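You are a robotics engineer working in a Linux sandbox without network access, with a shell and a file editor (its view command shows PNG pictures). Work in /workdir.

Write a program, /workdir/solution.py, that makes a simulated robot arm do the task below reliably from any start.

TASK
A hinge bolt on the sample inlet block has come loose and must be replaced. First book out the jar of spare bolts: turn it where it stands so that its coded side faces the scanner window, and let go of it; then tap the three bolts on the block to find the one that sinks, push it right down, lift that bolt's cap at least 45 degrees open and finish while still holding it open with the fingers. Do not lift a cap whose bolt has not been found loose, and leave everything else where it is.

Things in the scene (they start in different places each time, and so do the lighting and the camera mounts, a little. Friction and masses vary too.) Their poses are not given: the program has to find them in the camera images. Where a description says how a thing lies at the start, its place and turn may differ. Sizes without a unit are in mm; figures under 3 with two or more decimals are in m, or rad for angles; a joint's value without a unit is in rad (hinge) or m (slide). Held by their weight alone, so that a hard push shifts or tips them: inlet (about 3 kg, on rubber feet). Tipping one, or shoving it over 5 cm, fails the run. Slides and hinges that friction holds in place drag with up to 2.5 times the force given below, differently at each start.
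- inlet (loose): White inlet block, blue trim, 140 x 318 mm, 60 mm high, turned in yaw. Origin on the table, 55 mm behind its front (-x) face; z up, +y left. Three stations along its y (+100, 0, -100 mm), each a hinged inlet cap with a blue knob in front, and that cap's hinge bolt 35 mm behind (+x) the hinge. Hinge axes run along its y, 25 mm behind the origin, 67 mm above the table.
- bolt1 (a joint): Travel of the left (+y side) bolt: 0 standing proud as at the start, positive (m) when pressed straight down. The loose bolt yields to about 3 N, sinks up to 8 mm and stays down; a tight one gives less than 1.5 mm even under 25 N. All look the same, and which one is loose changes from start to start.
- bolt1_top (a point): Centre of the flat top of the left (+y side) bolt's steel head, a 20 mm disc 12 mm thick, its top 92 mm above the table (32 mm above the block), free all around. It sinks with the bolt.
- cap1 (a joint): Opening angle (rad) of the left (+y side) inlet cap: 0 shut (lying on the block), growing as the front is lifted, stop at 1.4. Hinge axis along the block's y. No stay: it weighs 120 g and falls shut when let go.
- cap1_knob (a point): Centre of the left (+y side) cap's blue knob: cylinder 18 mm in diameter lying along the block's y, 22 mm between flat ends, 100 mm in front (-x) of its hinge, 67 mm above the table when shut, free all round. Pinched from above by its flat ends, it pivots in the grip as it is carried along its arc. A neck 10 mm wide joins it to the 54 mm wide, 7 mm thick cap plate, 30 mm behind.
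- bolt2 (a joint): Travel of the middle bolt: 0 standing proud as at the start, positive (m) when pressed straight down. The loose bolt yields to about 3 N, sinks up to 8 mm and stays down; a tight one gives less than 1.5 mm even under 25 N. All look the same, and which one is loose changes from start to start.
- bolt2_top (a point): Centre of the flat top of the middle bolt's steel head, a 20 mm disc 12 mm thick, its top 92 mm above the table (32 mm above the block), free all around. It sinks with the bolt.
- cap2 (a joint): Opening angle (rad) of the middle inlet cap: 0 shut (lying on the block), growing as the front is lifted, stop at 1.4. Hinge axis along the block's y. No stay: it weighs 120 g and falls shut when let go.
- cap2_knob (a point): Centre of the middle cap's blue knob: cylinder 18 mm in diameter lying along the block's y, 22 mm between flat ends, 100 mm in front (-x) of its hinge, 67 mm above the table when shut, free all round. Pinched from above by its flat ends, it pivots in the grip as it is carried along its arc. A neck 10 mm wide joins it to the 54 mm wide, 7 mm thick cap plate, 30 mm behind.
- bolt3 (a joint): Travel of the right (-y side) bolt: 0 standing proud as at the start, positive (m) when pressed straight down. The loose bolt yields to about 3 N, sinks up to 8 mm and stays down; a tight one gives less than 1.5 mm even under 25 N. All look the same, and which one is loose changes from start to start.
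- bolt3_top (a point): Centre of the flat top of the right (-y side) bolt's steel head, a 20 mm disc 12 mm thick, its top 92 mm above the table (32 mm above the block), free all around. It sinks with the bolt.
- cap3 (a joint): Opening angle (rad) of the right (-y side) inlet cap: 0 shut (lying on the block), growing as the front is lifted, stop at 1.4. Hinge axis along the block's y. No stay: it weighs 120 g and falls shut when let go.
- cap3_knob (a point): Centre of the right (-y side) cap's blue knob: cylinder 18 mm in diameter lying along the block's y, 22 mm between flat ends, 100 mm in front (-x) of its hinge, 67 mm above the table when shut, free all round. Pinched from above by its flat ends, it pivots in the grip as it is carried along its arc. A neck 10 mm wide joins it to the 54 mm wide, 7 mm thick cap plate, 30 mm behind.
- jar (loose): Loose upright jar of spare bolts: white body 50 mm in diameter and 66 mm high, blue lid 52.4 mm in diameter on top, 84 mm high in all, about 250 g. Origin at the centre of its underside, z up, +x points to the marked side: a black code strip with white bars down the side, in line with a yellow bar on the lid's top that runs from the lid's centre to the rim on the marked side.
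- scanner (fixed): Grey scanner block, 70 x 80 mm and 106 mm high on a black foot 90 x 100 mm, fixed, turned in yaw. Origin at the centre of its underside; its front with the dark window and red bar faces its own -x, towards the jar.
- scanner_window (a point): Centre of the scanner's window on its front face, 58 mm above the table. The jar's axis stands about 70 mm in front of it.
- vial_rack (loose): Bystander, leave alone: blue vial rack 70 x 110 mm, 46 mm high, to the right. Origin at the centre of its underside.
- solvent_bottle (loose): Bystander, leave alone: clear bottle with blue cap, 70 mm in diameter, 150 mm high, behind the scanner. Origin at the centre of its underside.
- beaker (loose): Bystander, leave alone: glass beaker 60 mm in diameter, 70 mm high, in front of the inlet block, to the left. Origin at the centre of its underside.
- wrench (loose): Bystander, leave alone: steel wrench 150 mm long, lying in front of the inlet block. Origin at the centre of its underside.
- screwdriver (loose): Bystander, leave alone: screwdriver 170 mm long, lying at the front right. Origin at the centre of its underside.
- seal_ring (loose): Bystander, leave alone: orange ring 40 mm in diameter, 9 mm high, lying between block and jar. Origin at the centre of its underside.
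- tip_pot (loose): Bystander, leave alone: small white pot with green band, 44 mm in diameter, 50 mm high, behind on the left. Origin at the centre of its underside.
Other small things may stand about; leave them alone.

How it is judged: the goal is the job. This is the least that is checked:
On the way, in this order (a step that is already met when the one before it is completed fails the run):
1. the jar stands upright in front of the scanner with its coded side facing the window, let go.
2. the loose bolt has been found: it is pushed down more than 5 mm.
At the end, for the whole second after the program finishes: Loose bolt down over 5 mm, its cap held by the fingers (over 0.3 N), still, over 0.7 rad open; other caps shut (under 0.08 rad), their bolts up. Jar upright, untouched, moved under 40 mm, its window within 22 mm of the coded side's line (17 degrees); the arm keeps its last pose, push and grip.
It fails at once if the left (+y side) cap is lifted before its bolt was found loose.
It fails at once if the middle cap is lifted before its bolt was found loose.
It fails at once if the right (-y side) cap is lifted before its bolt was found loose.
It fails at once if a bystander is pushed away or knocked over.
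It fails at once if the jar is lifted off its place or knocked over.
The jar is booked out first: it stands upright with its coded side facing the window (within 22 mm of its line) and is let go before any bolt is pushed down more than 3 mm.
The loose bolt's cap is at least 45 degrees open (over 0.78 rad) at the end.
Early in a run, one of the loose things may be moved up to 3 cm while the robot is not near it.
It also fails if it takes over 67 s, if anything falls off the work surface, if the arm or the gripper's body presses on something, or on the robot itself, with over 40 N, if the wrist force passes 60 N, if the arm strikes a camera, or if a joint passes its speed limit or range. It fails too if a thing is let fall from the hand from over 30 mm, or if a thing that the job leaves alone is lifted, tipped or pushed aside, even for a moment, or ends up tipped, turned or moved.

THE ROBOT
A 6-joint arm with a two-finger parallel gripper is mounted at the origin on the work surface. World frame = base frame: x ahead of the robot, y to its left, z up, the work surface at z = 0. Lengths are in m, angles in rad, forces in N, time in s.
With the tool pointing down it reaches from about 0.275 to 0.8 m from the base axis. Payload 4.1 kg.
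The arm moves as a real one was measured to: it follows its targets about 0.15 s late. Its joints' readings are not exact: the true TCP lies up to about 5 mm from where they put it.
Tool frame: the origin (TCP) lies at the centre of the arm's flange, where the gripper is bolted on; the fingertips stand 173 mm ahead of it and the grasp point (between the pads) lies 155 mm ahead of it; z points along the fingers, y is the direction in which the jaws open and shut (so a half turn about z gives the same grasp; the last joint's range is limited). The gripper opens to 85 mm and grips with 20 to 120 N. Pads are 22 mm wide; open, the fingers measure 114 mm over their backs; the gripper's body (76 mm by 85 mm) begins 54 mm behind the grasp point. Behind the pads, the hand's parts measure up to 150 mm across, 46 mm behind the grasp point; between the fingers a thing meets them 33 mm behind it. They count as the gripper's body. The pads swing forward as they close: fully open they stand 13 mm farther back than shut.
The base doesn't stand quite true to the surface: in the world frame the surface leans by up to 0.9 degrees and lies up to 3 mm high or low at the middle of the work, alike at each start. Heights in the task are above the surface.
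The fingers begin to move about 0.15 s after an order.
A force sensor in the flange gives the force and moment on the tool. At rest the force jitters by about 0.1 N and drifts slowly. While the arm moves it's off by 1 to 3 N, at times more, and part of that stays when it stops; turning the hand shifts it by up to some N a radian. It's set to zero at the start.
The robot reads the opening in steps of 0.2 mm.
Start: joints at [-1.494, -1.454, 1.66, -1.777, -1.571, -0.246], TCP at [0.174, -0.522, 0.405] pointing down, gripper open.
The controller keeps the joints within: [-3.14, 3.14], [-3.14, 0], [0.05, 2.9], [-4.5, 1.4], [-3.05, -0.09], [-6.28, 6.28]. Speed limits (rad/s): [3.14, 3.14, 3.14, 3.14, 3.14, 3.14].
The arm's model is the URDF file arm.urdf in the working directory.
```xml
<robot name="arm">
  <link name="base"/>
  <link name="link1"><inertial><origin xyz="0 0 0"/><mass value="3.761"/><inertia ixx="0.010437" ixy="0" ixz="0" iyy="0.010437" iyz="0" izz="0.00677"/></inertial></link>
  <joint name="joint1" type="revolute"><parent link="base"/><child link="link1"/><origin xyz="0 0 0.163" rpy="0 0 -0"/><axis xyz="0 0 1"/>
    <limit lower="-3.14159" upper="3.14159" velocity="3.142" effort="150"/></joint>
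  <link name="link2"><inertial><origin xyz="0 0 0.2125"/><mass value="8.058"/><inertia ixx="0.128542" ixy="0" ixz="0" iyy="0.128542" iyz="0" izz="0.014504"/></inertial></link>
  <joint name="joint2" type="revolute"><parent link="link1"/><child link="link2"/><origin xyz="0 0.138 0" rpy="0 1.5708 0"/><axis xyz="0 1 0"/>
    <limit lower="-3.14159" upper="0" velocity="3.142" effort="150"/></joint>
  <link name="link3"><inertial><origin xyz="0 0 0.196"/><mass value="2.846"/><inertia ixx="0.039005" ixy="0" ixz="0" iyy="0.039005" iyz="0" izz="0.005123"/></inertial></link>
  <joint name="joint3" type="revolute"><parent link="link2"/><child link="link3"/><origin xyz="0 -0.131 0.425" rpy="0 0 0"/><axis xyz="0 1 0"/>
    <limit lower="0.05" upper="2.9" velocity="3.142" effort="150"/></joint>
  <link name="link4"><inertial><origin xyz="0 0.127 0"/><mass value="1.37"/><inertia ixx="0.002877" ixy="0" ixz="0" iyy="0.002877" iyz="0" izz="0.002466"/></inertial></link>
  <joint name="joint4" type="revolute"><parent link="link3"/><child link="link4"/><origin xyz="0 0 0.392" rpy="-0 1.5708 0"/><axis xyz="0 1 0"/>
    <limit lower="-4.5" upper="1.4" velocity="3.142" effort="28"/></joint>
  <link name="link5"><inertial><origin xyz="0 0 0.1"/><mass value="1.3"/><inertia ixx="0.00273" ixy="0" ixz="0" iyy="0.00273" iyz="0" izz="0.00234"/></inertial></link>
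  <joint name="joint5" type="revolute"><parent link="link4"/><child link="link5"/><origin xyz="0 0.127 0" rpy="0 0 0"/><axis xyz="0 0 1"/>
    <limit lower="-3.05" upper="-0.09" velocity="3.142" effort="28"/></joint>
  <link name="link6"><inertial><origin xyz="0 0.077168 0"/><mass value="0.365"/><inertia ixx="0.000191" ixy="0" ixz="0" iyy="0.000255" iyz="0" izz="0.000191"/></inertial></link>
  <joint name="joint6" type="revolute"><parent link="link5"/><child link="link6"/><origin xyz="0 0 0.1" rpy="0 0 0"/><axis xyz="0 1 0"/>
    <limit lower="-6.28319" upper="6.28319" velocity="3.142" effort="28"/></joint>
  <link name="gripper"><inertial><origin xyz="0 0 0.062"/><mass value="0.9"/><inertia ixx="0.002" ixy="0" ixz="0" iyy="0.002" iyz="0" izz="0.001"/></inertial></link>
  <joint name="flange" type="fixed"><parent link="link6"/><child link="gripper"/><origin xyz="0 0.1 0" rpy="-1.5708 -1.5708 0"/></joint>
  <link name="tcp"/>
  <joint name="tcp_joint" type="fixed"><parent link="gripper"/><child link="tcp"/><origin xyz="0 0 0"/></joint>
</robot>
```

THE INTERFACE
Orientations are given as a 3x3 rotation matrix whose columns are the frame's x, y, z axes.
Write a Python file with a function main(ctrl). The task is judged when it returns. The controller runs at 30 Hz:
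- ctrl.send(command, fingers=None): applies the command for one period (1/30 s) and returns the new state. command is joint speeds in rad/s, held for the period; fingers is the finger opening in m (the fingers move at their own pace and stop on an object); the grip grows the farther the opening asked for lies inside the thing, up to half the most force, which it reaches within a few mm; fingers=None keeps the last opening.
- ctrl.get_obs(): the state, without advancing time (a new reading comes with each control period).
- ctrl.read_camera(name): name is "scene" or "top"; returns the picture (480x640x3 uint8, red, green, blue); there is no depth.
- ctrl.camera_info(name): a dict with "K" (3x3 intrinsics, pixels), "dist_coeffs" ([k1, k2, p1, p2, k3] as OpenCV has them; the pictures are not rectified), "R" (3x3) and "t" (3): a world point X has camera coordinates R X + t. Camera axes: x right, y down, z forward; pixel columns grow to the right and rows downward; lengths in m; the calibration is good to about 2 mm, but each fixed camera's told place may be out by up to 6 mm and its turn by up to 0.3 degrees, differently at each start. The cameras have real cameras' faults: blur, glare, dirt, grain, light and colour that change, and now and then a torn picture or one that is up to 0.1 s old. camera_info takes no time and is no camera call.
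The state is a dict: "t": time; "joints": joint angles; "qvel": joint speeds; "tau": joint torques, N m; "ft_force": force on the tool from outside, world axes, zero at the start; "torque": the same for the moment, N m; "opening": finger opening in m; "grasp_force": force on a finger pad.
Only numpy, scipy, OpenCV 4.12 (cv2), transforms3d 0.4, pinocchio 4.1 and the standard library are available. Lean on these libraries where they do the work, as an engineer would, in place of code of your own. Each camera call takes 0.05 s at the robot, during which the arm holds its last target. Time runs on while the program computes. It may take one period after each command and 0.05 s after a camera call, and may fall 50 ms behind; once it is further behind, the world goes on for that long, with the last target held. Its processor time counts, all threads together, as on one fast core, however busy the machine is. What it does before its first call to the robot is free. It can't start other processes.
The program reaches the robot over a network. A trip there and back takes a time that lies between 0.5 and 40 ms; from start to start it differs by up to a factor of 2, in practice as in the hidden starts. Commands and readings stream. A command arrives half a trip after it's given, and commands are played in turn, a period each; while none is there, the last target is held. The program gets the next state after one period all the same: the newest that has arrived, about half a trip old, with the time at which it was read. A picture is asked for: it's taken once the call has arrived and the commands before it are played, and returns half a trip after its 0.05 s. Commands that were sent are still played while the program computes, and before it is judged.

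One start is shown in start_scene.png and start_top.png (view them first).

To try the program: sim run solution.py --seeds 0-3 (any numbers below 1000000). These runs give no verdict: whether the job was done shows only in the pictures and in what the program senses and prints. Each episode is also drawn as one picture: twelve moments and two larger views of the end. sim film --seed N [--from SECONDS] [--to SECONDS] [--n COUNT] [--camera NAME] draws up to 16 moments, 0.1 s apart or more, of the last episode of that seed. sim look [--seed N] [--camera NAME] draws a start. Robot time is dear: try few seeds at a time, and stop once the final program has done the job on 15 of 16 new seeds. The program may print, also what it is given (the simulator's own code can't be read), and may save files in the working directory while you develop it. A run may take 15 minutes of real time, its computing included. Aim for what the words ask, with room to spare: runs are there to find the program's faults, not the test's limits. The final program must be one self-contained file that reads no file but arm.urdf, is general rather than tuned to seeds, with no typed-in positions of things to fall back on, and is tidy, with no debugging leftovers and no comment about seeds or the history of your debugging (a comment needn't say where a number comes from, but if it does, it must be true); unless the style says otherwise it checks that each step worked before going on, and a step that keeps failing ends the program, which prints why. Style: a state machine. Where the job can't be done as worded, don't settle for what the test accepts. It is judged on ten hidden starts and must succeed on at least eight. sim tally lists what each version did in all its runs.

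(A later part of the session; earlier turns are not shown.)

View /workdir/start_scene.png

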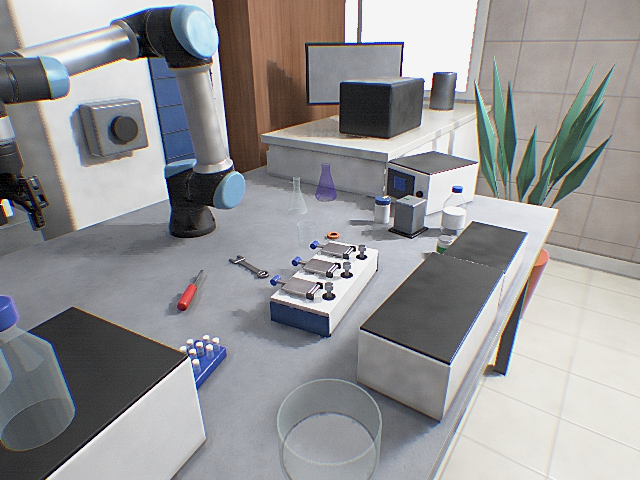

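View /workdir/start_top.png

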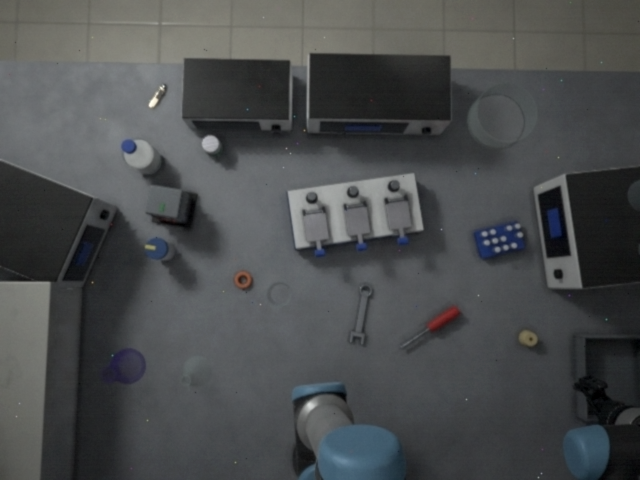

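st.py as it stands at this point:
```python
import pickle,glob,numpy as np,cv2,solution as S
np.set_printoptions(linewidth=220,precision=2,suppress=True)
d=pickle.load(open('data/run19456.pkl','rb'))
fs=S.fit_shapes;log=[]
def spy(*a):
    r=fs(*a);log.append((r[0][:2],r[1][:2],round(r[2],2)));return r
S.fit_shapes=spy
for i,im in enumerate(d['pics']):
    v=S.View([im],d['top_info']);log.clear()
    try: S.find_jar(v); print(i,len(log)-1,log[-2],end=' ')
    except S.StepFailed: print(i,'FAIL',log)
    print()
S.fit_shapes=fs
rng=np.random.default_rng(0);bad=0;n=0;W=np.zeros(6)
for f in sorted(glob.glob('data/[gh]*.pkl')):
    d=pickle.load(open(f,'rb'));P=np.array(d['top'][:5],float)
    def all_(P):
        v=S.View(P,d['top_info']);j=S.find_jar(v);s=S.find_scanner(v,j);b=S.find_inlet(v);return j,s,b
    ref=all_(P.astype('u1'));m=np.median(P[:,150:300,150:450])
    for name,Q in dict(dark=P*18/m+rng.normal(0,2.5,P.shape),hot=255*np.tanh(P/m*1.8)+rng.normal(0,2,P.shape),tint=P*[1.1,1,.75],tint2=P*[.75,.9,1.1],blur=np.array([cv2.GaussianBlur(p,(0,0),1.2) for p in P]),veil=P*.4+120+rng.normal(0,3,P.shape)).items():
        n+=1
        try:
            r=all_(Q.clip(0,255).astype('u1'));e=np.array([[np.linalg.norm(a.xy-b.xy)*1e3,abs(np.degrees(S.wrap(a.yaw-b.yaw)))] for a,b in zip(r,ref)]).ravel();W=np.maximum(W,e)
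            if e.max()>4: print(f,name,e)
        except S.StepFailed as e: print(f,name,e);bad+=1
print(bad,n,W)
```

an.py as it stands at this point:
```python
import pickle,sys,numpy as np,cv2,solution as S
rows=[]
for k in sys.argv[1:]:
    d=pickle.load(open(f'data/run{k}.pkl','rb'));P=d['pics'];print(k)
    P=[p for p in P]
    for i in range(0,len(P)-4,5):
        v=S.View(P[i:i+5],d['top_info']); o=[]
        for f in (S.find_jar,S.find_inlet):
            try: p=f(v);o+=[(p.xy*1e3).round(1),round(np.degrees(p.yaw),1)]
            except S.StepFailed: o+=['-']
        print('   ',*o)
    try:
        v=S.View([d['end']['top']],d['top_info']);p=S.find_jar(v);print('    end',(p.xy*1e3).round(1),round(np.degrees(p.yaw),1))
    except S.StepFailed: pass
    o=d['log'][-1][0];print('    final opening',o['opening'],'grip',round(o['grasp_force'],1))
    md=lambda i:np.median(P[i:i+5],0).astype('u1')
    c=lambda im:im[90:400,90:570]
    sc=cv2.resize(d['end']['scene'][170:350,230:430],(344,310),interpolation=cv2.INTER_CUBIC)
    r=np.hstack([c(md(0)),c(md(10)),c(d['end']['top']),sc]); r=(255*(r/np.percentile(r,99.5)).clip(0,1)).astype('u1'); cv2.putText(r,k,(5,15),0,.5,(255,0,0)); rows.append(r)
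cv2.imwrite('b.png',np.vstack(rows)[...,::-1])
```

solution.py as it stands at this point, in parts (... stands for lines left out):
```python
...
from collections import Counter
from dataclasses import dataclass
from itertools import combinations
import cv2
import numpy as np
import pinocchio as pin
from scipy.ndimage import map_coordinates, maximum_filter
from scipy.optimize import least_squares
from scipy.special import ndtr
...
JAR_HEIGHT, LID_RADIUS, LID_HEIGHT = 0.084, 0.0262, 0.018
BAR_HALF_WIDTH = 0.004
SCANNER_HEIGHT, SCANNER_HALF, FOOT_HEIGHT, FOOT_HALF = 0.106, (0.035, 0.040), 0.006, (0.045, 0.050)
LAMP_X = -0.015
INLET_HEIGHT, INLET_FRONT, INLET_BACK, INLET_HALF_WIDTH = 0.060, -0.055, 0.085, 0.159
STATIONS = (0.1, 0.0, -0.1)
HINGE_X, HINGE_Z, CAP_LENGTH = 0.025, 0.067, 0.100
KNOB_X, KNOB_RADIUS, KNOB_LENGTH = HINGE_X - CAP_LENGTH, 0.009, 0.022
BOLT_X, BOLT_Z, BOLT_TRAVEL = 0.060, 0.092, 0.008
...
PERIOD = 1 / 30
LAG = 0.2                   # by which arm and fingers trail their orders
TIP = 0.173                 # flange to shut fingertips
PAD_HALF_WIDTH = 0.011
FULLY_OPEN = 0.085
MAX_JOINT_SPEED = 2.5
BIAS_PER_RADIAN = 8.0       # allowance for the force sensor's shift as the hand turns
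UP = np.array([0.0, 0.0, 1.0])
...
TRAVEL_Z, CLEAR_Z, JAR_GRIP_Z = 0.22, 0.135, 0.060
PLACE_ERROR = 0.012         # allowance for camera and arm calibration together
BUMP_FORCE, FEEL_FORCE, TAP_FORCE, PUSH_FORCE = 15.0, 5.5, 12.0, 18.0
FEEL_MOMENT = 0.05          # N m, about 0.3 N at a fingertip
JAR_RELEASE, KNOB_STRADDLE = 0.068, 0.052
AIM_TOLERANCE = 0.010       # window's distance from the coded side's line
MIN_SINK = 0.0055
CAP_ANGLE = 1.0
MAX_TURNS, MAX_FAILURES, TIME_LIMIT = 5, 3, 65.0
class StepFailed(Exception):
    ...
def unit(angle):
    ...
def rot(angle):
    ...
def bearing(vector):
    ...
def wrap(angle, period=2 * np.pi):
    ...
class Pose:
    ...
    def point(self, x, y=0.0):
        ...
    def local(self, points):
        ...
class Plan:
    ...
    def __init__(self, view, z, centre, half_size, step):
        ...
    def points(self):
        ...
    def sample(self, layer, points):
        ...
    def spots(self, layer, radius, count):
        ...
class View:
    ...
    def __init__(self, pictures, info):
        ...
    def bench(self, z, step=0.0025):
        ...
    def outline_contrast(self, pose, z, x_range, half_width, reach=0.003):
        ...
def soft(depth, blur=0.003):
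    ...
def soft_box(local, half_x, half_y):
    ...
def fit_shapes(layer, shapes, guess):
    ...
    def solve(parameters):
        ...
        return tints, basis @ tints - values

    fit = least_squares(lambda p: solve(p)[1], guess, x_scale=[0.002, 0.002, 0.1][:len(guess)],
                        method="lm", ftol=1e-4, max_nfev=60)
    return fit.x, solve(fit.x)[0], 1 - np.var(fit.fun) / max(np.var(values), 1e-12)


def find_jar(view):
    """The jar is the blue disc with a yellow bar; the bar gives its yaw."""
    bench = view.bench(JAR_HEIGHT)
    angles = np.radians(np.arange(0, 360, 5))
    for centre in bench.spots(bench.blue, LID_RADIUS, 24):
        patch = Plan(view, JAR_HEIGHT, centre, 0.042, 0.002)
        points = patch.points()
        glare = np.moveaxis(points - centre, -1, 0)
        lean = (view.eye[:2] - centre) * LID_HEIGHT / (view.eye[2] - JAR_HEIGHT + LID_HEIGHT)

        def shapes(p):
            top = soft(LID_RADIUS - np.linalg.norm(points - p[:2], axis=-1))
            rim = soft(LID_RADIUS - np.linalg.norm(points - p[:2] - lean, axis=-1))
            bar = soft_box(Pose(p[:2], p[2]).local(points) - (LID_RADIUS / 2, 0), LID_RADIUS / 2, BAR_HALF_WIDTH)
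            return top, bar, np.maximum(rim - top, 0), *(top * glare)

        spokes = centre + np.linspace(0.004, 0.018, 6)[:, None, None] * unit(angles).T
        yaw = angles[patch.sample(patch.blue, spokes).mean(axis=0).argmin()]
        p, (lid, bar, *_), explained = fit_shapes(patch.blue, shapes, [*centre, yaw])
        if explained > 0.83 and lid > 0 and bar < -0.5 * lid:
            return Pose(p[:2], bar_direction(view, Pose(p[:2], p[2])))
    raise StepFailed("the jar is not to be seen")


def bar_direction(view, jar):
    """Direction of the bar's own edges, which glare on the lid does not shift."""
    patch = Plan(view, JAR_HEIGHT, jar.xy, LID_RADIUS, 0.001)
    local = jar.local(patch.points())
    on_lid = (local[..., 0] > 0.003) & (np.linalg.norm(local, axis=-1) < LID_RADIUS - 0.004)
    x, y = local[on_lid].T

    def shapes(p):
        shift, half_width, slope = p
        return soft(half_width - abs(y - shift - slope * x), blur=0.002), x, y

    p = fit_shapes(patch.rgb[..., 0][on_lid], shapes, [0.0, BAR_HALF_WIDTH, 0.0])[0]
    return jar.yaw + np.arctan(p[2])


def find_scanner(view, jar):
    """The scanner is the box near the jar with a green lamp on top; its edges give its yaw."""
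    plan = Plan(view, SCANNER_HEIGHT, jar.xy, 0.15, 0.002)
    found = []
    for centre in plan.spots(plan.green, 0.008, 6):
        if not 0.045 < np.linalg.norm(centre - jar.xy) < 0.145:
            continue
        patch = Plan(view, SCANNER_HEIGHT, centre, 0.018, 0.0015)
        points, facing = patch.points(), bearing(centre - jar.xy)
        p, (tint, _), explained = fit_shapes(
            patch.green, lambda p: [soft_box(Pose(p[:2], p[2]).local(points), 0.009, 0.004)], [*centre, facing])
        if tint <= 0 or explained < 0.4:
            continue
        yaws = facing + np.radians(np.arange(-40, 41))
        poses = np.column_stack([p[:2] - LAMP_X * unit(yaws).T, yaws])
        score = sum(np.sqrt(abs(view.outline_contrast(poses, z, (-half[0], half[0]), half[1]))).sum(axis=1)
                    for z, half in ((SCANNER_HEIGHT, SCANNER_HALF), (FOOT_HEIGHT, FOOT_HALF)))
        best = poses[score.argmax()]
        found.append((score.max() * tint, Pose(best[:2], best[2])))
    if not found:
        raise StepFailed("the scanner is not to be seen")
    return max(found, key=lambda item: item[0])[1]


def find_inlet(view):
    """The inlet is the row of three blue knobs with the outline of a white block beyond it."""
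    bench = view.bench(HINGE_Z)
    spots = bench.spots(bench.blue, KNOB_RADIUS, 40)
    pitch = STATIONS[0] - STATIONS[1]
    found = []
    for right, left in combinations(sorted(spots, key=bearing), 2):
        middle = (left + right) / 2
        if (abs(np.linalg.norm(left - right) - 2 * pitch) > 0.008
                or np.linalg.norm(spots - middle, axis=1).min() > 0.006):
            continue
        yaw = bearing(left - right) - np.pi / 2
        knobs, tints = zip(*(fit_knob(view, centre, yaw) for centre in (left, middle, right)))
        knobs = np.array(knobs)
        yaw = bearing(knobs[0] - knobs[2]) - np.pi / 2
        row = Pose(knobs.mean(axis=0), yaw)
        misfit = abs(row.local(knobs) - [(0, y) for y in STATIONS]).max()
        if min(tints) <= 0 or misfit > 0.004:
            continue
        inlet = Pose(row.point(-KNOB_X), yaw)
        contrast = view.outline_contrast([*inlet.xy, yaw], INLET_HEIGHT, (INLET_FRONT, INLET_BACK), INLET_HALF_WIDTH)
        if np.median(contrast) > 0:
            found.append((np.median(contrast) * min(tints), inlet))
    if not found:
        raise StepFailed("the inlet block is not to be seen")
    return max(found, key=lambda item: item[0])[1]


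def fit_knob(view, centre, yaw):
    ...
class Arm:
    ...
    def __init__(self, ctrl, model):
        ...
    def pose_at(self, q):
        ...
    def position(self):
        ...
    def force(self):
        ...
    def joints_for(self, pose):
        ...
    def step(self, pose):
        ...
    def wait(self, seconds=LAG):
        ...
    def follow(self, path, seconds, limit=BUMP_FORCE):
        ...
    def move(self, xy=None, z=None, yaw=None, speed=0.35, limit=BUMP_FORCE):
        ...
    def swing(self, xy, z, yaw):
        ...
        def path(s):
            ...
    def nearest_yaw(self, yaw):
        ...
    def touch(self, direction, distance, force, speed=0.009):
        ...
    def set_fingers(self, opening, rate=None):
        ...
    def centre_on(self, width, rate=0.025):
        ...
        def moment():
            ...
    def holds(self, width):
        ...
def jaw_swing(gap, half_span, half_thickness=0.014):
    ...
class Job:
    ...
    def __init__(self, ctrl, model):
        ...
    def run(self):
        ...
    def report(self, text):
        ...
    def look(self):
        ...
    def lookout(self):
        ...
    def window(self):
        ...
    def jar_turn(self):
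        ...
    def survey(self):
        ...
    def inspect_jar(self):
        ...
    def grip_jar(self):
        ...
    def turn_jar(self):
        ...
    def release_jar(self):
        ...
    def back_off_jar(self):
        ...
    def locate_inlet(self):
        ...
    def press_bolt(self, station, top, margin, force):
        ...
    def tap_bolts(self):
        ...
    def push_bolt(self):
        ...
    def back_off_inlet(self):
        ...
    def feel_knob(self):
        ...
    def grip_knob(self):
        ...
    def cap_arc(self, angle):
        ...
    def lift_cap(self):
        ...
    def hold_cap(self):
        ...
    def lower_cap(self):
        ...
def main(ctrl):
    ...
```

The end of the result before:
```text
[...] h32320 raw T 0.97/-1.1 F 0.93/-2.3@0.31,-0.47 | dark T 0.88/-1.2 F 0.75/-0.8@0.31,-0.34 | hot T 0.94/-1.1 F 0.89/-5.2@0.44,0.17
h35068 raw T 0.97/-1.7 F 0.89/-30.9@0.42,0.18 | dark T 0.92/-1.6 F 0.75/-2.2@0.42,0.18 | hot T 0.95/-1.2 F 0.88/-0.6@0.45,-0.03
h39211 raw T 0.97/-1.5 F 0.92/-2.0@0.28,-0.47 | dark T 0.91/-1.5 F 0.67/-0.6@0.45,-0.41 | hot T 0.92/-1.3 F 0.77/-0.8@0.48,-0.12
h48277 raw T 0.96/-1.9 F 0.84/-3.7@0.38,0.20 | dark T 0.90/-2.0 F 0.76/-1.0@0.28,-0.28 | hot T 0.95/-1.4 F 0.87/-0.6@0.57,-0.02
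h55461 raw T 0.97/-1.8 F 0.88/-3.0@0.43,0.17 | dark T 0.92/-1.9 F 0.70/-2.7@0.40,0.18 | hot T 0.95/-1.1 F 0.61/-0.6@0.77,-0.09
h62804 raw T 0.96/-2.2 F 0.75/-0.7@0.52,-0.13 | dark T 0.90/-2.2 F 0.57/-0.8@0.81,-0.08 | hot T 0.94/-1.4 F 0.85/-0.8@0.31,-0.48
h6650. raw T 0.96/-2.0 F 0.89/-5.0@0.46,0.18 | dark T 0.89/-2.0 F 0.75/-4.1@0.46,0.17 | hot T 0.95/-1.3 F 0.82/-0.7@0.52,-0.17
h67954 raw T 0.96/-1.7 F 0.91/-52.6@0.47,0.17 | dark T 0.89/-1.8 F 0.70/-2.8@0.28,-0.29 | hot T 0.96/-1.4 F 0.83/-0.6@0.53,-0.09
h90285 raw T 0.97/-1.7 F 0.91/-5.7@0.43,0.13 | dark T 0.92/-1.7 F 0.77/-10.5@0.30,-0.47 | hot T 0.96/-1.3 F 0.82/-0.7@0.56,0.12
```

```bash
cd /workdir; python3 - <<'E'
s=open('solution.py').read()
a=s.index("def find_jar");b=s.index("def bar_direction")
s=s[:a]+'''def find_jar(view):
    """The jar is the blue disc with a yellow bar; the bar gives its yaw."""
    bench = view.bench(JAR_HEIGHT)
    rays = unit(np.radians(np.arange(0, 360, 5))).T

    def disc_contrast(centre):
        inside, outside = (bench.sample(bench.blue, centre + share * LID_RADIUS * rays) for share in (0.65, 1.45))
        return np.percentile(inside - outside, 30)

    found = []
    for centre in sorted(bench.spots(bench.blue, LID_RADIUS, 30), key=disc_contrast)[-6:]:
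        spokes = centre + np.linspace(0.004, 0.018, 6)[:, None, None] * rays
        yaw = bearing(rays[bench.sample(bench.blue, spokes).mean(axis=0).argmin()])
        jar, lid, bar, explained = fit_lid(view, centre, yaw)
        if explained > 0.72 and 0 < lid < 2 * disc_contrast(jar.xy) and -4 * lid < bar < -0.6 * lid:
            found.append((explained, jar))
    jar = best_of(found, "the jar")
    return Pose(jar.xy, bar_direction(view, jar))


def fit_lid(view, centre, yaw):
    """Pose of a lid, blueness of its top and of its bar, and how well they explain the picture."""
    patch = Plan(view, JAR_HEIGHT, centre, 0.042, 0.002)
    points = patch.points()
    glare = np.moveaxis(points - centre, -1, 0)
    parallax = (view.eye[:2] - centre) * LID_HEIGHT / (view.eye[2] - JAR_HEIGHT + LID_HEIGHT)

    def shapes(p):
        top = soft(LID_RADIUS - np.linalg.norm(points - p[:2], axis=-1))
        rim = soft(LID_RADIUS - np.linalg.norm(points - p[:2] - parallax, axis=-1))
        bar = soft_box(Pose(p[:2], p[2]).local(points) - (LID_RADIUS / 2, 0), LID_RADIUS / 2, BAR_HALF_WIDTH)
        return top, bar, np.maximum(rim - top, 0), *(top * glare)

    p, tints, explained = fit_shapes(patch.blue, shapes, [*centre, yaw])
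    return Pose(p[:2], p[2]), tints[0], tints[1], explained


'''+s[b:]
def rep(a,b):
    global s
    assert s.count(a)==1,a
    s=s.replace(a,b)
for w in ("the scanner","the inlet block"):
    rep(f'''    if not found:
        raise StepFailed("{w} is not to be seen")
    return max(found, key=lambda item: item[0])[1]
''',f'''    return best_of(found, "{w}")
''')
rep("def find_jar",'''def best_of(found, name):
    """The pose with the highest score among (score, pose) pairs."""
    if not found:
        raise StepFailed(f"{name} is not to be seen")
    return max(found, key=lambda item: item[0])[1]


def find_jar''')
open('solution.py','w').write(s)
E
sed -i 's/print(i,len(log)-1,log\[-2\],end=. .)/pass/; s/^    print()$//' st.py; python3 st.py | cut -c1-200; python3 tv.py solution | cut -c1-130; python3 an.py $(ls data | sed -n 's/run\(.*\).pkl/\1/p') | grep -c -- " - "; cat solution.py
```

```text
data/g2_12326.pkl hot the inlet block is not to be seen
data/h19456.pkl dark the scanner is not to be seen
data/h24981.pkl hot the jar is not to be seen
3 96 [3.18 2.45 2.12 3.25 2.8  0.38]
data/g0_11768.pkl [0.04 0.22 0.01 0.02] jar in scanner [-107.3    5.3] turn -53 [ 0.54  -0.031] -21
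data/g1_11941.pkl [0.07 0.26 0.04 0.04] jar in scanner [-105.3   -3.5] turn -93 [ 0.584 -0.06 ] 13
data/g2_12326.pkl [0.06 0.23 0.01 0.02] jar in scanner [-106.6   -6.2] turn -96 [ 0.618 -0.019] -2
data/g3_12514.pkl [0.06 0.4  0.01 0.02] jar in scanner [-109.9    3.9] turn -63 [ 0.568 -0.119] 11
data/h18371.pkl [0.04 0.26 0.03 0.03] jar in scanner [-111.7    0.7] turn -72 [0.575 0.078] 9
data/h19456.pkl [0.04 0.29 0.05 0.02] jar in scanner [-105.2   -0.4] turn -98 [ 0.5  -0.19] -12
data/h24981.pkl [0.06 0.26 0.01 0.05] jar in scanner [-112.1    3.6] turn -72 [ 0.575 -0.123] -17
data/h32320.pkl [0.07 0.25 0.04 0.02] jar in scanner [-111.     1.1] turn -55 [ 0.611 -0.119] -7
data/h35068.pkl [0.04 0.29 0.02 0.02] jar in scanner [-107.2    3.3] turn -55 [ 0.53  -0.113] 10
data/h39211.pkl [0.07 0.25 0.03 0.02] jar in scanner [-109.    6.] turn -78 [ 0.536 -0.124] -6
data/h48277.pkl [0.07 0.25 0.02 0.02] jar in scanner [-108.7    7.2] turn -119 [0.637 0.074] -1
data/h55461.pkl [0.04 0.25 0.04 0.03] jar in scanner [-103.5    1.1] turn -90 [ 0.511 -0.083] -30
data/h62804.pkl [0.06 0.34 0.01 0.02] jar in scanner [-105.7   -2.5] turn -119 [ 0.562 -0.026] 12
data/h6650.pkl [0.07 0.26 0.03 0.02] jar in scanner [-103.9    4.8] turn -118 [ 0.559 -0.062] 13
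data/h67954.pkl [0.07 0.23 0.01 0.02] jar in scanner [-103.4    5.8] turn -94 [0.603 0.003] -7
data/h90285.pkl [0.05 0.21 0.03 0.02] jar in scanner [-104.4    2.3] turn -72 [0.59  0.007] -18
0
"""Book out the jar, find the loose hinge bolt by touch, and hold its cap open."""
from collections import Counter
from dataclasses import dataclass
from itertools import combinations

import cv2
import numpy as np
import pinocchio as pin
from scipy.ndimage import map_coordinates, maximum_filter
from scipy.optimize import least_squares
from scipy.special import ndtr

cv2.setNumThreads(1)

# Sizes of the things (m), each in its own frame.
JAR_HEIGHT, LID_RADIUS, LID_HEIGHT = 0.084, 0.0262, 0.018
BAR_HALF_WIDTH = 0.004
SCANNER_HEIGHT, SCANNER_HALF, FOOT_HEIGHT, FOOT_HALF = 0.106, (0.035, 0.040), 0.006, (0.045, 0.050)
LAMP_X = -0.015
INLET_HEIGHT, INLET_FRONT, INLET_BACK, INLET_HALF_WIDTH = 0.060, -0.055, 0.085, 0.159
STATIONS = (0.1, 0.0, -0.1)
HINGE_X, HINGE_Z, CAP_LENGTH = 0.025, 0.067, 0.100
KNOB_X, KNOB_RADIUS, KNOB_LENGTH = HINGE_X - CAP_LENGTH, 0.009, 0.022
BOLT_X, BOLT_Z, BOLT_TRAVEL = 0.060, 0.092, 0.008

# The robot.
PERIOD = 1 / 30
LAG = 0.2                   # by which arm and fingers trail their orders
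TIP = 0.173                 # flange to shut fingertips
PAD_HALF_WIDTH = 0.011
FULLY_OPEN = 0.085
MAX_JOINT_SPEED = 2.5
BIAS_PER_RADIAN = 8.0       # allowance for the force sensor's shift as the hand turns
UP = np.array([0.0, 0.0, 1.0])

# The plan. Heights are those of the shut fingertips.
TRAVEL_Z, CLEAR_Z, JAR_GRIP_Z = 0.22, 0.135, 0.060
PLACE_ERROR = 0.012         # allowance for camera and arm calibration together
BUMP_FORCE, FEEL_FORCE, TAP_FORCE, PUSH_FORCE = 15.0, 5.5, 12.0, 18.0
FEEL_MOMENT = 0.05          # N m, about 0.3 N at a fingertip
JAR_RELEASE, KNOB_STRADDLE = 0.068, 0.052
AIM_TOLERANCE = 0.010       # window's distance from the coded side's line
MIN_SINK = 0.0055
CAP_ANGLE = 1.0
MAX_TURNS, MAX_FAILURES, TIME_LIMIT = 5, 3, 65.0


class StepFailed(Exception):
    """A step did not have the effect it should have had."""


def unit(angle):
    return np.array([np.cos(angle), np.sin(angle)])


def rot(angle):
    return np.column_stack([unit(angle), unit(angle + np.pi / 2)])


def bearing(vector):
    return np.arctan2(vector[1], vector[0])


def wrap(angle, period=2 * np.pi):
    return (angle + period / 2) % period - period / 2


@dataclass
class Pose:
    """Place and yaw of a thing on the table."""
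    xy: np.ndarray
    yaw: float

    def point(self, x, y=0.0):
        return self.xy + rot(self.yaw) @ (x, y)

    def local(self, points):
        return (points - self.xy) @ rot(self.yaw)


# ---------------------------------------------------------------- vision

class Plan:
    """A picture resampled onto a level plane: rows run along x, columns along y."""

    def __init__(self, view, z, centre, half_size, step):
        self.step = step
        self.corner = np.asarray(centre) - half_size
        rows, cols = (np.broadcast_to(half_size, 2) * 2 / step).astype(int) + 1
        to_camera = np.column_stack([view.R[:, 1] * step, view.R[:, 0] * step,
                                     view.R @ (*self.corner, z) + view.t])
        self.rgb = cv2.warpPerspective(view.image, view.K @ to_camera, (cols, rows),
                                       flags=cv2.INTER_LINEAR | cv2.WARP_INVERSE_MAP,
                                       borderMode=cv2.BORDER_REPLICATE)
        calm = cv2.GaussianBlur(self.rgb, (0, 0), 0.0015 / step)
        self.blue = calm @ np.float32([-0.5, -0.5, 1])
        self.green = calm @ np.float32([-0.5, 1, -0.5])

    def points(self):
        return self.corner + self.step * np.moveaxis(np.indices(self.blue.shape), 0, -1)

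    def sample(self, layer, points):
        cells = np.moveaxis((points - self.corner) / self.step, -1, 0)
        return map_coordinates(layer, cells, order=1, mode="nearest")

    def spots(self, layer, radius, count):
        """Places of the spots of about this radius that stand out most, best first."""
        sigma = radius / self.step / 2
        score = cv2.GaussianBlur(layer, (0, 0), sigma) - cv2.GaussianBlur(layer, (0, 0), 2 * sigma)
        cells = np.argwhere(score == maximum_filter(score, int(4 * sigma) | 1))
        best = np.argsort(-score[tuple(cells.T)])[:count]
        return self.corner + self.step * cells[best]


class View:
    """White-balanced median of a few pictures from the top camera."""

    def __init__(self, pictures, info):
        self.K, self.R, self.t = (np.asarray(info[key], float) for key in "KRt")
        self.eye = -self.R.T @ self.t
        image = np.sort(pictures, axis=0)[len(pictures) // 2]
        image = cv2.undistort(image, self.K, np.asarray(info["dist_coeffs"], float))
        self.image = image.astype(np.float32)
        self.image /= np.median(self.bench(0.0, 0.01).rgb, axis=(0, 1))

    def bench(self, z, step=0.0025):
        """Plan of the part of the bench that the arm can work on."""
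        return Plan(self, z, (0.53, 0.0), np.array([0.28, 0.56]), step)

    def outline_contrast(self, pose, z, x_range, half_width, reach=0.003):
        """Mean brightness step across each side of a level rectangle, for rows of poses (x, y, yaw)."""
        along = np.linspace(0.1, 0.9, 16)
        xs, ys = x_range[0] + along * np.ptp(x_range), half_width * (2 * along - 1)
        sides = np.array([np.stack(np.broadcast_arrays(*side), -1) for side in (
            (x_range[0], ys), (x_range[1], ys), (xs, -half_width), (xs, half_width))]) @ (1, 1j)
        outward = np.array([-1, 1, -1j, 1j])[:, None] * reach
        pose = np.atleast_2d(pose)
        origin, turn = pose[:, :2] @ (1, 1j), np.exp(1j * pose[:, 2])
        points = origin[:, None, None, None] + turn[:, None, None, None] * [sides - outward, sides + outward]
        pixels = (np.stack([points.real, points.imag, np.full(points.shape, z)], -1) @ self.R.T + self.t) @ self.K.T
        grey = map_coordinates(self.image[..., 1], [pixels[..., 1] / pixels[..., 2], pixels[..., 0] / pixels[..., 2]],
                               order=1, mode="nearest")
        return ((grey[:, 0] - grey[:, 1]) / (grey[:, 0] + grey[:, 1] + 0.05)).mean(axis=-1)


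def soft(depth, blur=0.003):
    """Coverage of a blurred shape at a given depth inside its edge."""
    return ndtr(depth / blur)


def soft_box(local, half_x, half_y):
    return soft(half_x - abs(local[..., 0])) * soft(half_y - abs(local[..., 1]))


def fit_shapes(layer, shapes, guess):
    """Move shapes(parameters) to explain a colour layer; returns parameters, tints and the share explained."""
    values = layer.ravel().astype(float)

    def solve(parameters):
        basis = np.column_stack([shape.ravel() for shape in shapes(parameters)] + [np.ones(values.size)])
        tints = np.linalg.lstsq(basis, values, rcond=None)[0]
        return tints, basis @ tints - values

    fit = least_squares(lambda p: solve(p)[1], guess, x_scale=[0.002, 0.002, 0.1][:len(guess)],
                        method="lm", ftol=1e-4, max_nfev=60)
    return fit.x, solve(fit.x)[0], 1 - np.var(fit.fun) / max(np.var(values), 1e-12)


def best_of(found, name):
    """The pose with the highest score among (score, pose) pairs."""
    if not found:
        raise StepFailed(f"{name} is not to be seen")
    return max(found, key=lambda item: item[0])[1]


def find_jar(view):
    """The jar is the blue disc with a yellow bar; the bar gives its yaw."""
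    bench = view.bench(JAR_HEIGHT)
    rays = unit(np.radians(np.arange(0, 360, 5))).T

    def disc_contrast(centre):
        inside, outside = (bench.sample(bench.blue, centre + share * LID_RADIUS * rays) for share in (0.65, 1.45))
        return np.percentile(inside - outside, 30)

    found = []
    for centre in sorted(bench.spots(bench.blue, LID_RADIUS, 30), key=disc_contrast)[-6:]:
        spokes = centre + np.linspace(0.004, 0.018, 6)[:, None, None] * rays
        yaw = bearing(rays[bench.sample(bench.blue, spokes).mean(axis=0).argmin()])
        jar, lid, bar, explained = fit_lid(view, centre, yaw)
        if explained > 0.72 and 0 < lid < 2 * disc_contrast(jar.xy) and -4 * lid < bar < -0.6 * lid:
            found.append((explained, jar))
    jar = best_of(found, "the jar")
    return Pose(jar.xy, bar_direction(view, jar))


def fit_lid(view, centre, yaw):
    """Pose of a lid, blueness of its top and of its bar, and how well they explain the picture."""
    patch = Plan(view, JAR_HEIGHT, centre, 0.042, 0.002)
    points = patch.points()
    glare = np.moveaxis(points - centre, -1, 0)
    parallax = (view.eye[:2] - centre) * LID_HEIGHT / (view.eye[2] - JAR_HEIGHT + LID_HEIGHT)

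    def shapes(p):
        top = soft(LID_RADIUS - np.linalg.norm(points - p[:2], axis=-1))
        rim = soft(LID_RADIUS - np.linalg.norm(points - p[:2] - parallax, axis=-1))
        bar = soft_box(Pose(p[:2], p[2]).local(points) - (LID_RADIUS / 2, 0), LID_RADIUS / 2, BAR_HALF_WIDTH)
        return top, bar, np.maximum(rim - top, 0), *(top * glare)

    p, tints, explained = fit_shapes(patch.blue, shapes, [*centre, yaw])
    return Pose(p[:2], p[2]), tints[0], tints[1], explained


def bar_direction(view, jar):
    """Direction of the bar's own edges, which glare on the lid does not shift."""
    patch = Plan(view, JAR_HEIGHT, jar.xy, LID_RADIUS, 0.001)
    local = jar.local(patch.points())
    on_lid = (local[..., 0] > 0.003) & (np.linalg.norm(local, axis=-1) < LID_RADIUS - 0.004)
    x, y = local[on_lid].T

    def shapes(p):
        shift, half_width, slope = p
        return soft(half_width - abs(y - shift - slope * x), blur=0.002), x, y

    p = fit_shapes(patch.rgb[..., 0][on_lid], shapes, [0.0, BAR_HALF_WIDTH, 0.0])[0]
    return jar.yaw + np.arctan(p[2])


def find_scanner(view, jar):
    """The scanner is the box near the jar with a green lamp on top; its edges give its yaw."""
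    plan = Plan(view, SCANNER_HEIGHT, jar.xy, 0.15, 0.002)
    found = []
    for centre in plan.spots(plan.green, 0.008, 6):
        if not 0.045 < np.linalg.norm(centre - jar.xy) < 0.145:
            continue
        patch = Plan(view, SCANNER_HEIGHT, centre, 0.018, 0.0015)
        points, facing = patch.points(), bearing(centre - jar.xy)
        p, (tint, _), explained = fit_shapes(
            patch.green, lambda p: [soft_box(Pose(p[:2], p[2]).local(points), 0.009, 0.004)], [*centre, facing])
        if tint <= 0 or explained < 0.4:
            continue
        yaws = facing + np.radians(np.arange(-40, 41))
        poses = np.column_stack([p[:2] - LAMP_X * unit(yaws).T, yaws])
        score = sum(np.sqrt(abs(view.outline_contrast(poses, z, (-half[0], half[0]), half[1]))).sum(axis=1)
                    for z, half in ((SCANNER_HEIGHT, SCANNER_HALF), (FOOT_HEIGHT, FOOT_HALF)))
        best = poses[score.argmax()]
        found.append((score.max() * tint, Pose(best[:2], best[2])))
    return best_of(found, "the scanner")


def find_inlet(view):
    """The inlet is the row of three blue knobs with the outline of a white block beyond it."""
    bench = view.bench(HINGE_Z)
    spots = bench.spots(bench.blue, KNOB_RADIUS, 40)
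    pitch = STATIONS[0] - STATIONS[1]
    found = []
    for right, left in combinations(sorted(spots, key=bearing), 2):
        middle = (left + right) / 2
        if (abs(np.linalg.norm(left - right) - 2 * pitch) > 0.008
                or np.linalg.norm(spots - middle, axis=1).min() > 0.006):
            continue
        yaw = bearing(left - right) - np.pi / 2
        knobs, tints = zip(*(fit_knob(view, centre, yaw) for centre in (left, middle, right)))
        knobs = np.array(knobs)
        yaw = bearing(knobs[0] - knobs[2]) - np.pi / 2
        row = Pose(knobs.mean(axis=0), yaw)
        misfit = abs(row.local(knobs) - [(0, y) for y in STATIONS]).max()
        if min(tints) <= 0 or misfit > 0.004:
            continue
        inlet = Pose(row.point(-KNOB_X), yaw)
        contrast = view.outline_contrast([*inlet.xy, yaw], INLET_HEIGHT, (INLET_FRONT, INLET_BACK), INLET_HALF_WIDTH)
        if np.median(contrast) > 0:
            found.append((np.median(contrast) * min(tints), inlet))
    return best_of(found, "the inlet block")


def fit_knob(view, centre, yaw):
    """Place and blueness of a knob; blueness 0 if there is none."""
    patch = Plan(view, HINGE_Z, centre, 0.021, 0.0015)
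    points = patch.points()
    xy, (tint, _), explained = fit_shapes(
        patch.blue, lambda p: [soft_box(Pose(p, yaw).local(points), KNOB_RADIUS, KNOB_LENGTH / 2)], centre)
    return xy, tint if explained > 0.5 else 0.0


# ---------------------------------------------------------------- motion

class Arm:
    """Moves the downward hand. A pose is (x, y, z) of the shut fingertips and a yaw square to the jaws."""

    def __init__(self, ctrl, model):
        self.ctrl, self.model, self.data = ctrl, model, model.createData()
        self.frame = model.getFrameId("tcp")
        self.state = ctrl.get_obs()
        self.q = np.array(self.state["joints"])
        self.target = self.pose_at(self.q)
        self.fingers = FULLY_OPEN

    def pose_at(self, q):
        pin.framesForwardKinematics(self.model, self.data, np.asarray(q))
        flange = self.data.oMf[self.frame]
        return np.append(flange.translation + TIP * flange.rotation[:, 2], bearing(flange.rotation[:, 0]))

    def position(self):
        return self.pose_at(self.state["joints"])[:3]

    def force(self):
        return np.asarray(self.state["ft_force"])
< truncated lines 329-336 >
... error = np.r_[pose[:3] + TIP * UP - flange.translation, pin.log3(rotation @ flange.rotation.T)]
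            q += np.linalg.solve(jacobian, error)
        return q

    def step(self, pose):
        speeds = np.clip((self.joints_for(pose) - self.q) / PERIOD, -MAX_JOINT_SPEED, MAX_JOINT_SPEED)
        self.q += speeds * PERIOD
        self.target = np.array(pose)
        self.state = self.ctrl.send(speeds, fingers=self.fingers)

    def wait(self, seconds=LAG):
        """Hold the pose; returns the mean force over the last part of the wait."""
        forces = []
        for _ in range(round(seconds / PERIOD)):
            self.step(self.target)
            forces.append(self.force())
        return np.mean(forces[-3:], axis=0)

    def follow(self, path, seconds, limit=BUMP_FORCE):
        """Run smoothly along path(0..1); on an unexpected force, step back and fail."""
        rest, trail = self.force(), [self.target]
        count = max(round(seconds / PERIOD), 1)
        for u in np.arange(1, count + 1) / count:
            self.step(path(u ** 3 * (10 - 15 * u + 6 * u * u)))
            trail.append(self.target)
            if np.linalg.norm(self.force() - rest) > limit:
                for pose in trail[::-3][1:5]:
                    self.step(pose)
                self.wait()
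                raise StepFailed("the hand bumped into something")

    def move(self, xy=None, z=None, yaw=None, speed=0.35, limit=BUMP_FORCE):
        """Straight move at a mean speed; what is not given stays as it is."""
        start, goal = self.target.copy(), self.target.copy()
        for part, value in ((slice(0, 2), xy), (2, z), (3, yaw)):
            if value is not None:
                goal[part] = value
        distance, turn = np.linalg.norm((goal - start)[:3]), abs(goal[3] - start[3])
        seconds = max(distance / speed, np.sqrt(4 * distance), turn / 1.1, 0.2)
        self.follow(lambda s: start + s * (goal - start), seconds, limit + BIAS_PER_RADIAN * turn)

    def swing(self, xy, z, yaw):
        """Long move round the base, drawing in and rising early."""
        start = self.target.copy()
        angle, sweep = bearing(start), wrap(bearing(xy) - bearing(start))
        radii = np.linalg.norm(start[:2]), np.linalg.norm(xy)
        twist = wrap(yaw - start[3] - sweep, np.pi)

        def path(s):
            early = 1 - (1 - s) ** 3
            return np.r_[np.interp(early, (0, 1), radii) * unit(angle + s * sweep),
                         start[2] + s * (z - start[2]) + 0.2 * early * (1 - s), start[3] + s * (sweep + twist)]

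        self.follow(path, max(abs(sweep) / 0.75, abs(twist) / 1.1, 1.0), limit=3 * BUMP_FORCE)

    def nearest_yaw(self, yaw):
        """The yaw with the same grasp that is nearest to the present one."""
        return self.target[3] + wrap(yaw - self.target[3], np.pi)

    def touch(self, direction, distance, force, speed=0.009):
        """Creep along a direction until it is resisted with this force; eases off and returns where that was."""
        rest, start = self.wait(1.5 * LAG), self.target.copy()
        line = np.append(direction, 0.0)
        for gone in np.arange(speed * PERIOD, distance + speed * LAG, speed * PERIOD):
            self.step(start + gone * line)
            if (rest - self.force()) @ direction > force:
                contact = self.position()
                self.step(start + ((contact - start[:3]) @ direction - 0.001) * line)
                return contact
        raise StepFailed("the fingers met nothing where they should have")

    def set_fingers(self, opening, rate=None):
        """Order an opening, at once or at a given rate, and wait until the fingers have stopped."""
        while rate and abs(opening - self.fingers) > rate * PERIOD:
            self.fingers += np.sign(opening - self.fingers) * rate * PERIOD
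            self.step(self.target)
        self.fingers = opening
        self.wait()
        for _ in range(15):
            before = self.state["opening"]
            self.wait(0.1)
            if abs(self.state["opening"] - before) < 0.0003:
                break

    def centre_on(self, width, rate=0.025):
        """Close until one finger feels a light thing of this width, then shift the hand to its middle."""
        def moment():
            return np.asarray(self.state["torque"])[:2] @ unit(self.target[3])

        self.wait()
        rest = []
        for _ in range(6):
            self.step(self.target)
            rest.append(moment())
        felt = 0
        while felt < 2 and self.state["opening"] > width + 0.002 and self.fingers > width - rate * LAG:
            self.fingers -= rate * PERIOD
            self.step(self.target)
            change = moment() - np.mean(rest)
            felt = felt + 1 if abs(change) > FEEL_MOMENT else 0
        if felt == 2:
            opening = self.state["opening"] + felt * rate * PERIOD
            self.fingers = opening
            self.move(self.target[:2] + np.sign(change) * (opening - width) / 2 * unit(self.target[3] + np.pi / 2))

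    def holds(self, width):
        return abs(self.state["opening"] - width) < 0.004 and self.state["grasp_force"] > 3.0


# ---------------------------------------------------------------- the job

def jaw_swing(gap, half_span, half_thickness=0.014):
    """How far the jaws may turn from parallel to a wall that stands a gap away from their axis."""
    share = max(gap, 0.0) / np.hypot(half_span, half_thickness)
    if share >= 1:
        return np.pi / 2
    return max(np.arcsin(share) - np.arctan2(half_thickness, half_span), 0.2)


class Job:
    """State machine: each state does and checks one step, and returns the next state."""

    def __init__(self, ctrl, model):
        self.ctrl, self.arm = ctrl, Arm(ctrl, model)
        self.jar = self.scanner = self.inlet = None
        self.loose = self.bolt_z = self.slope = self.knob = None
        self.turns = 0

    def run(self):
        recovery = {self.inspect_jar: self.back_off_jar, self.grip_jar: self.back_off_jar,
                    self.turn_jar: self.back_off_jar, self.release_jar: self.back_off_jar,
                    self.locate_inlet: self.back_off_inlet, self.tap_bolts: self.back_off_inlet,
                    self.push_bolt: self.back_off_inlet, self.feel_knob: self.back_off_inlet,
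                    self.grip_knob: self.back_off_inlet, self.lift_cap: self.lower_cap,
                    self.hold_cap: self.lower_cap}
        state, failures = self.survey, Counter()
        while state:
            if self.arm.state["t"] > TIME_LIMIT:
                print(f"Stopped before {state.__name__}: out of time.")
                return
            try:
                state = state()
            except StepFailed as reason:
                failures[state] += 1
                if failures[state] == MAX_FAILURES:
                    print(f"Stopped: {state.__name__} keeps failing: {reason}.")
                    return
                self.report(f"{state.__name__} failed: {reason}")
                state = recovery.get(state, state)

    def report(self, text):
        print(f"{self.arm.state['t']:5.1f} s  {text}")

    def look(self):
        return View([self.ctrl.read_camera("top") for _ in range(5)], self.ctrl.camera_info("top"))

    def lookout(self):
        """A place for the hand near the jar from which the arm hides neither jar nor inlet."""
        xy = np.array([min(self.jar.xy[0] - 0.15, 0.3), self.jar.xy[1]])
        return xy * max(1.0, 0.33 / np.linalg.norm(xy))

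    def window(self):
        return self.scanner.point(-SCANNER_HALF[0])

    def jar_turn(self):
        """The turn that is due, the part of it that one grip can make, and the hand's yaw for that grip."""
        due = wrap(bearing(self.window() - self.jar.xy) - self.jar.yaw)
        gap = -self.scanner.local(self.jar.xy)[0] - SCANNER_HALF[0] - PLACE_ERROR
        before, after = jaw_swing(gap, 0.066), jaw_swing(gap, 0.056)
        turn = np.clip(due, -before - after, before + after)
        return due, turn, self.scanner.yaw - turn * before / (before + after)

    # The jar.

    def survey(self):
        view = self.look()
        self.jar = find_jar(view)
        self.scanner = find_scanner(view, self.jar)
        self.arm.swing(self.lookout(), TRAVEL_Z, self.jar_turn()[2])
        return self.inspect_jar

    def inspect_jar(self):
        self.arm.wait()
        self.jar = find_jar(self.look())
        ahead, aside = self.jar.local(self.window())
        self.report(f"jar {np.degrees(self.jar_turn()[0]):+.0f} deg from the window, line off by {aside * 1e3:+.0f} mm")
        if ahead > 0 and abs(aside) < AIM_TOLERANCE:
            return self.locate_inlet
        if self.turns == MAX_TURNS:
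            raise StepFailed(f"the jar does not face the window after {MAX_TURNS} turns")
        return self.grip_jar

    def grip_jar(self):
        arm = self.arm
        arm.fingers = FULLY_OPEN
        arm.move(self.jar.xy, CLEAR_Z, arm.nearest_yaw(self.jar_turn()[2]))
        arm.move(z=JAR_HEIGHT)
        arm.move(z=JAR_GRIP_Z, speed=0.02, limit=8.0)
        arm.centre_on(2 * LID_RADIUS)
        arm.set_fingers(2 * LID_RADIUS - 0.002, rate=0.04)
        if not arm.holds(2 * LID_RADIUS):
            raise StepFailed("the lid is not between the fingers")
        return self.turn_jar

    def turn_jar(self):
        self.turns += 1
        self.arm.move(yaw=self.arm.target[3] + self.jar_turn()[1], limit=2 * BUMP_FORCE)
        self.arm.wait()
        if not self.arm.holds(2 * LID_RADIUS):
            raise StepFailed("the lid slipped out of the fingers")
        return self.release_jar

    def release_jar(self):
        self.arm.set_fingers(JAR_RELEASE, rate=0.04)
        if self.arm.state["opening"] < JAR_RELEASE - 0.004:
            raise StepFailed("the fingers did not open")
        return self.back_off_jar

    def back_off_jar(self):
        arm = self.arm
        if arm.fingers < JAR_RELEASE:
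            arm.set_fingers(JAR_RELEASE)
        arm.move(z=max(CLEAR_Z, arm.target[2]), limit=2 * BUMP_FORCE)
        arm.move(self.lookout(), TRAVEL_Z, arm.nearest_yaw(self.scanner.yaw))
        return self.inspect_jar

    # The bolts.

    def locate_inlet(self):
        self.inlet = find_inlet(self.look())
        self.report(f"inlet at {self.inlet.xy.round(3)}, yaw {np.degrees(self.inlet.yaw):+.0f} deg")
        return self.tap_bolts if self.loose is None else self.push_bolt

    def press_bolt(self, station, top, margin, force):
        """Press on a bolt whose top is within a margin of this height; returns the height at which it resists."""
        arm, xy = self.arm, self.inlet.point(BOLT_X, STATIONS[station])
        arm.fingers = 0.0
        if arm.target[2] > CLEAR_Z:
            arm.move(xy, CLEAR_Z, arm.nearest_yaw(self.inlet.yaw))
        arm.move(xy, top + margin + 0.003)
        height = arm.touch(-UP, 2 * margin + BOLT_TRAVEL + 0.005, force)[2]
        arm.move(z=max(top, height) + 0.008, limit=4 * BUMP_FORCE)
        return height

    def tap_bolts(self):
        heights = [self.press_bolt(0, BOLT_Z, PLACE_ERROR, TAP_FORCE)]
        heights.append(self.press_bolt(1, heights[0] + BOLT_TRAVEL / 2, 0.007, TAP_FORCE))
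        heights.append(self.press_bolt(2, max(heights), 0.004, TAP_FORCE))
        self.report(f"bolts resist at {np.round(np.array(heights) * 1e3, 1)} mm")
        lowest = int(np.argmin(heights))
        level = np.polyfit(np.delete(STATIONS, lowest), np.delete(heights, lowest), 1)
        top = np.polyval(level, STATIONS[lowest])
        if abs(level[0]) > 0.03 or not 0.004 < top - heights[lowest] < BOLT_TRAVEL + 0.003:
            raise StepFailed("the taps do not show two tight bolts and a loose one")
        self.loose, self.bolt_z, self.slope = lowest, top, level[0]
        return self.push_bolt

    def push_bolt(self):
        sunk = self.bolt_z - self.press_bolt(self.loose, self.bolt_z, 0.003, PUSH_FORCE)
        self.report(f"bolt {self.loose + 1} is loose and stands {sunk * 1e3:.1f} mm below the others")
        if not MIN_SINK < sunk < BOLT_TRAVEL + 0.003:
            raise StepFailed("the loose bolt is not right down")
        return self.feel_knob

    def back_off_inlet(self):
        arm = self.arm
        if arm.target[2] < CLEAR_Z:
            arm.set_fingers(KNOB_STRADDLE if arm.fingers else 0.0)
            arm.move(z=CLEAR_Z, limit=4 * BUMP_FORCE)
        arm.move(self.lookout(), TRAVEL_Z)
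        arm.wait()
        return self.locate_inlet

    # The cap.

    def feel_knob(self):
        """Straddle the knob, then place it exactly by touching the block's front and one of its flat ends."""
        arm, inlet = self.arm, self.inlet
        back, left = (np.append(unit(inlet.yaw + turn), 0.0) for turn in (0, np.pi / 2))
        knob_z = self.bolt_z - BOLT_Z + HINGE_Z
        arm.fingers = KNOB_STRADDLE
        arm.move(inlet.point(KNOB_X - 0.004, STATIONS[self.loose]), self.bolt_z + 0.010)
        arm.move(z=knob_z - 0.018, speed=0.028, limit=8.0)
        front = arm.touch(back, 0.028, FEEL_FORCE)
        arm.move((front - (INLET_FRONT - KNOB_X - PAD_HALF_WIDTH) * back)[:2], knob_z - 0.014, limit=4 * BUMP_FORCE)
        play = (arm.state["opening"] - KNOB_LENGTH) / 2
        self.knob = arm.touch(left, 2 * play, FEEL_FORCE) - play * left
        offset = inlet.local(self.knob[:2]) - (KNOB_X, STATIONS[self.loose])
        self.report(f"knob felt {np.round(offset * 1e3, 1)} mm from where it was seen")
        return self.grip_knob

    def grip_knob(self):
        self.arm.move(self.knob[:2], limit=4 * BUMP_FORCE)
        self.arm.set_fingers(KNOB_LENGTH - 0.0012, rate=0.05)
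        if not self.arm.holds(KNOB_LENGTH):
            raise StepFailed("the knob is not between the fingers")
        self.knob = self.arm.target.copy()
        return self.lift_cap

    def cap_arc(self, angle):
        """The hand's pose when it holds the cap open by this angle; the arc leans with the block."""
        back, rise = CAP_LENGTH * (1 - np.cos(angle)), CAP_LENGTH * np.sin(angle)
        return self.knob + np.r_[rot(self.inlet.yaw) @ (back, -self.slope * rise), rise, 0.0]

    def lift_cap(self):
        self.arm.follow(lambda s: self.cap_arc(s * CAP_ANGLE), 2.5, limit=2 * BUMP_FORCE)
        return self.hold_cap

    def hold_cap(self):
        self.arm.wait(0.6)
        if not self.arm.holds(KNOB_LENGTH):
            raise StepFailed("the knob slipped out of the fingers")
        angle = np.arcsin((self.arm.position()[2] - self.knob[2]) / CAP_LENGTH)
        self.report(f"done: holding cap {self.loose + 1} open by {np.degrees(angle):.0f} deg")

    def lower_cap(self):
        angle = np.arcsin(np.clip((self.arm.target[2] - self.knob[2]) / CAP_LENGTH, 0, 1))
        if self.arm.holds(KNOB_LENGTH):
            self.arm.follow(lambda s: self.cap_arc((1 - s) * angle), 2.0, limit=3 * BUMP_FORCE)
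        return self.back_off_inlet


def main(ctrl):
    Job(ctrl, pin.buildModelFromUrdf("arm.urdf")).run()
```

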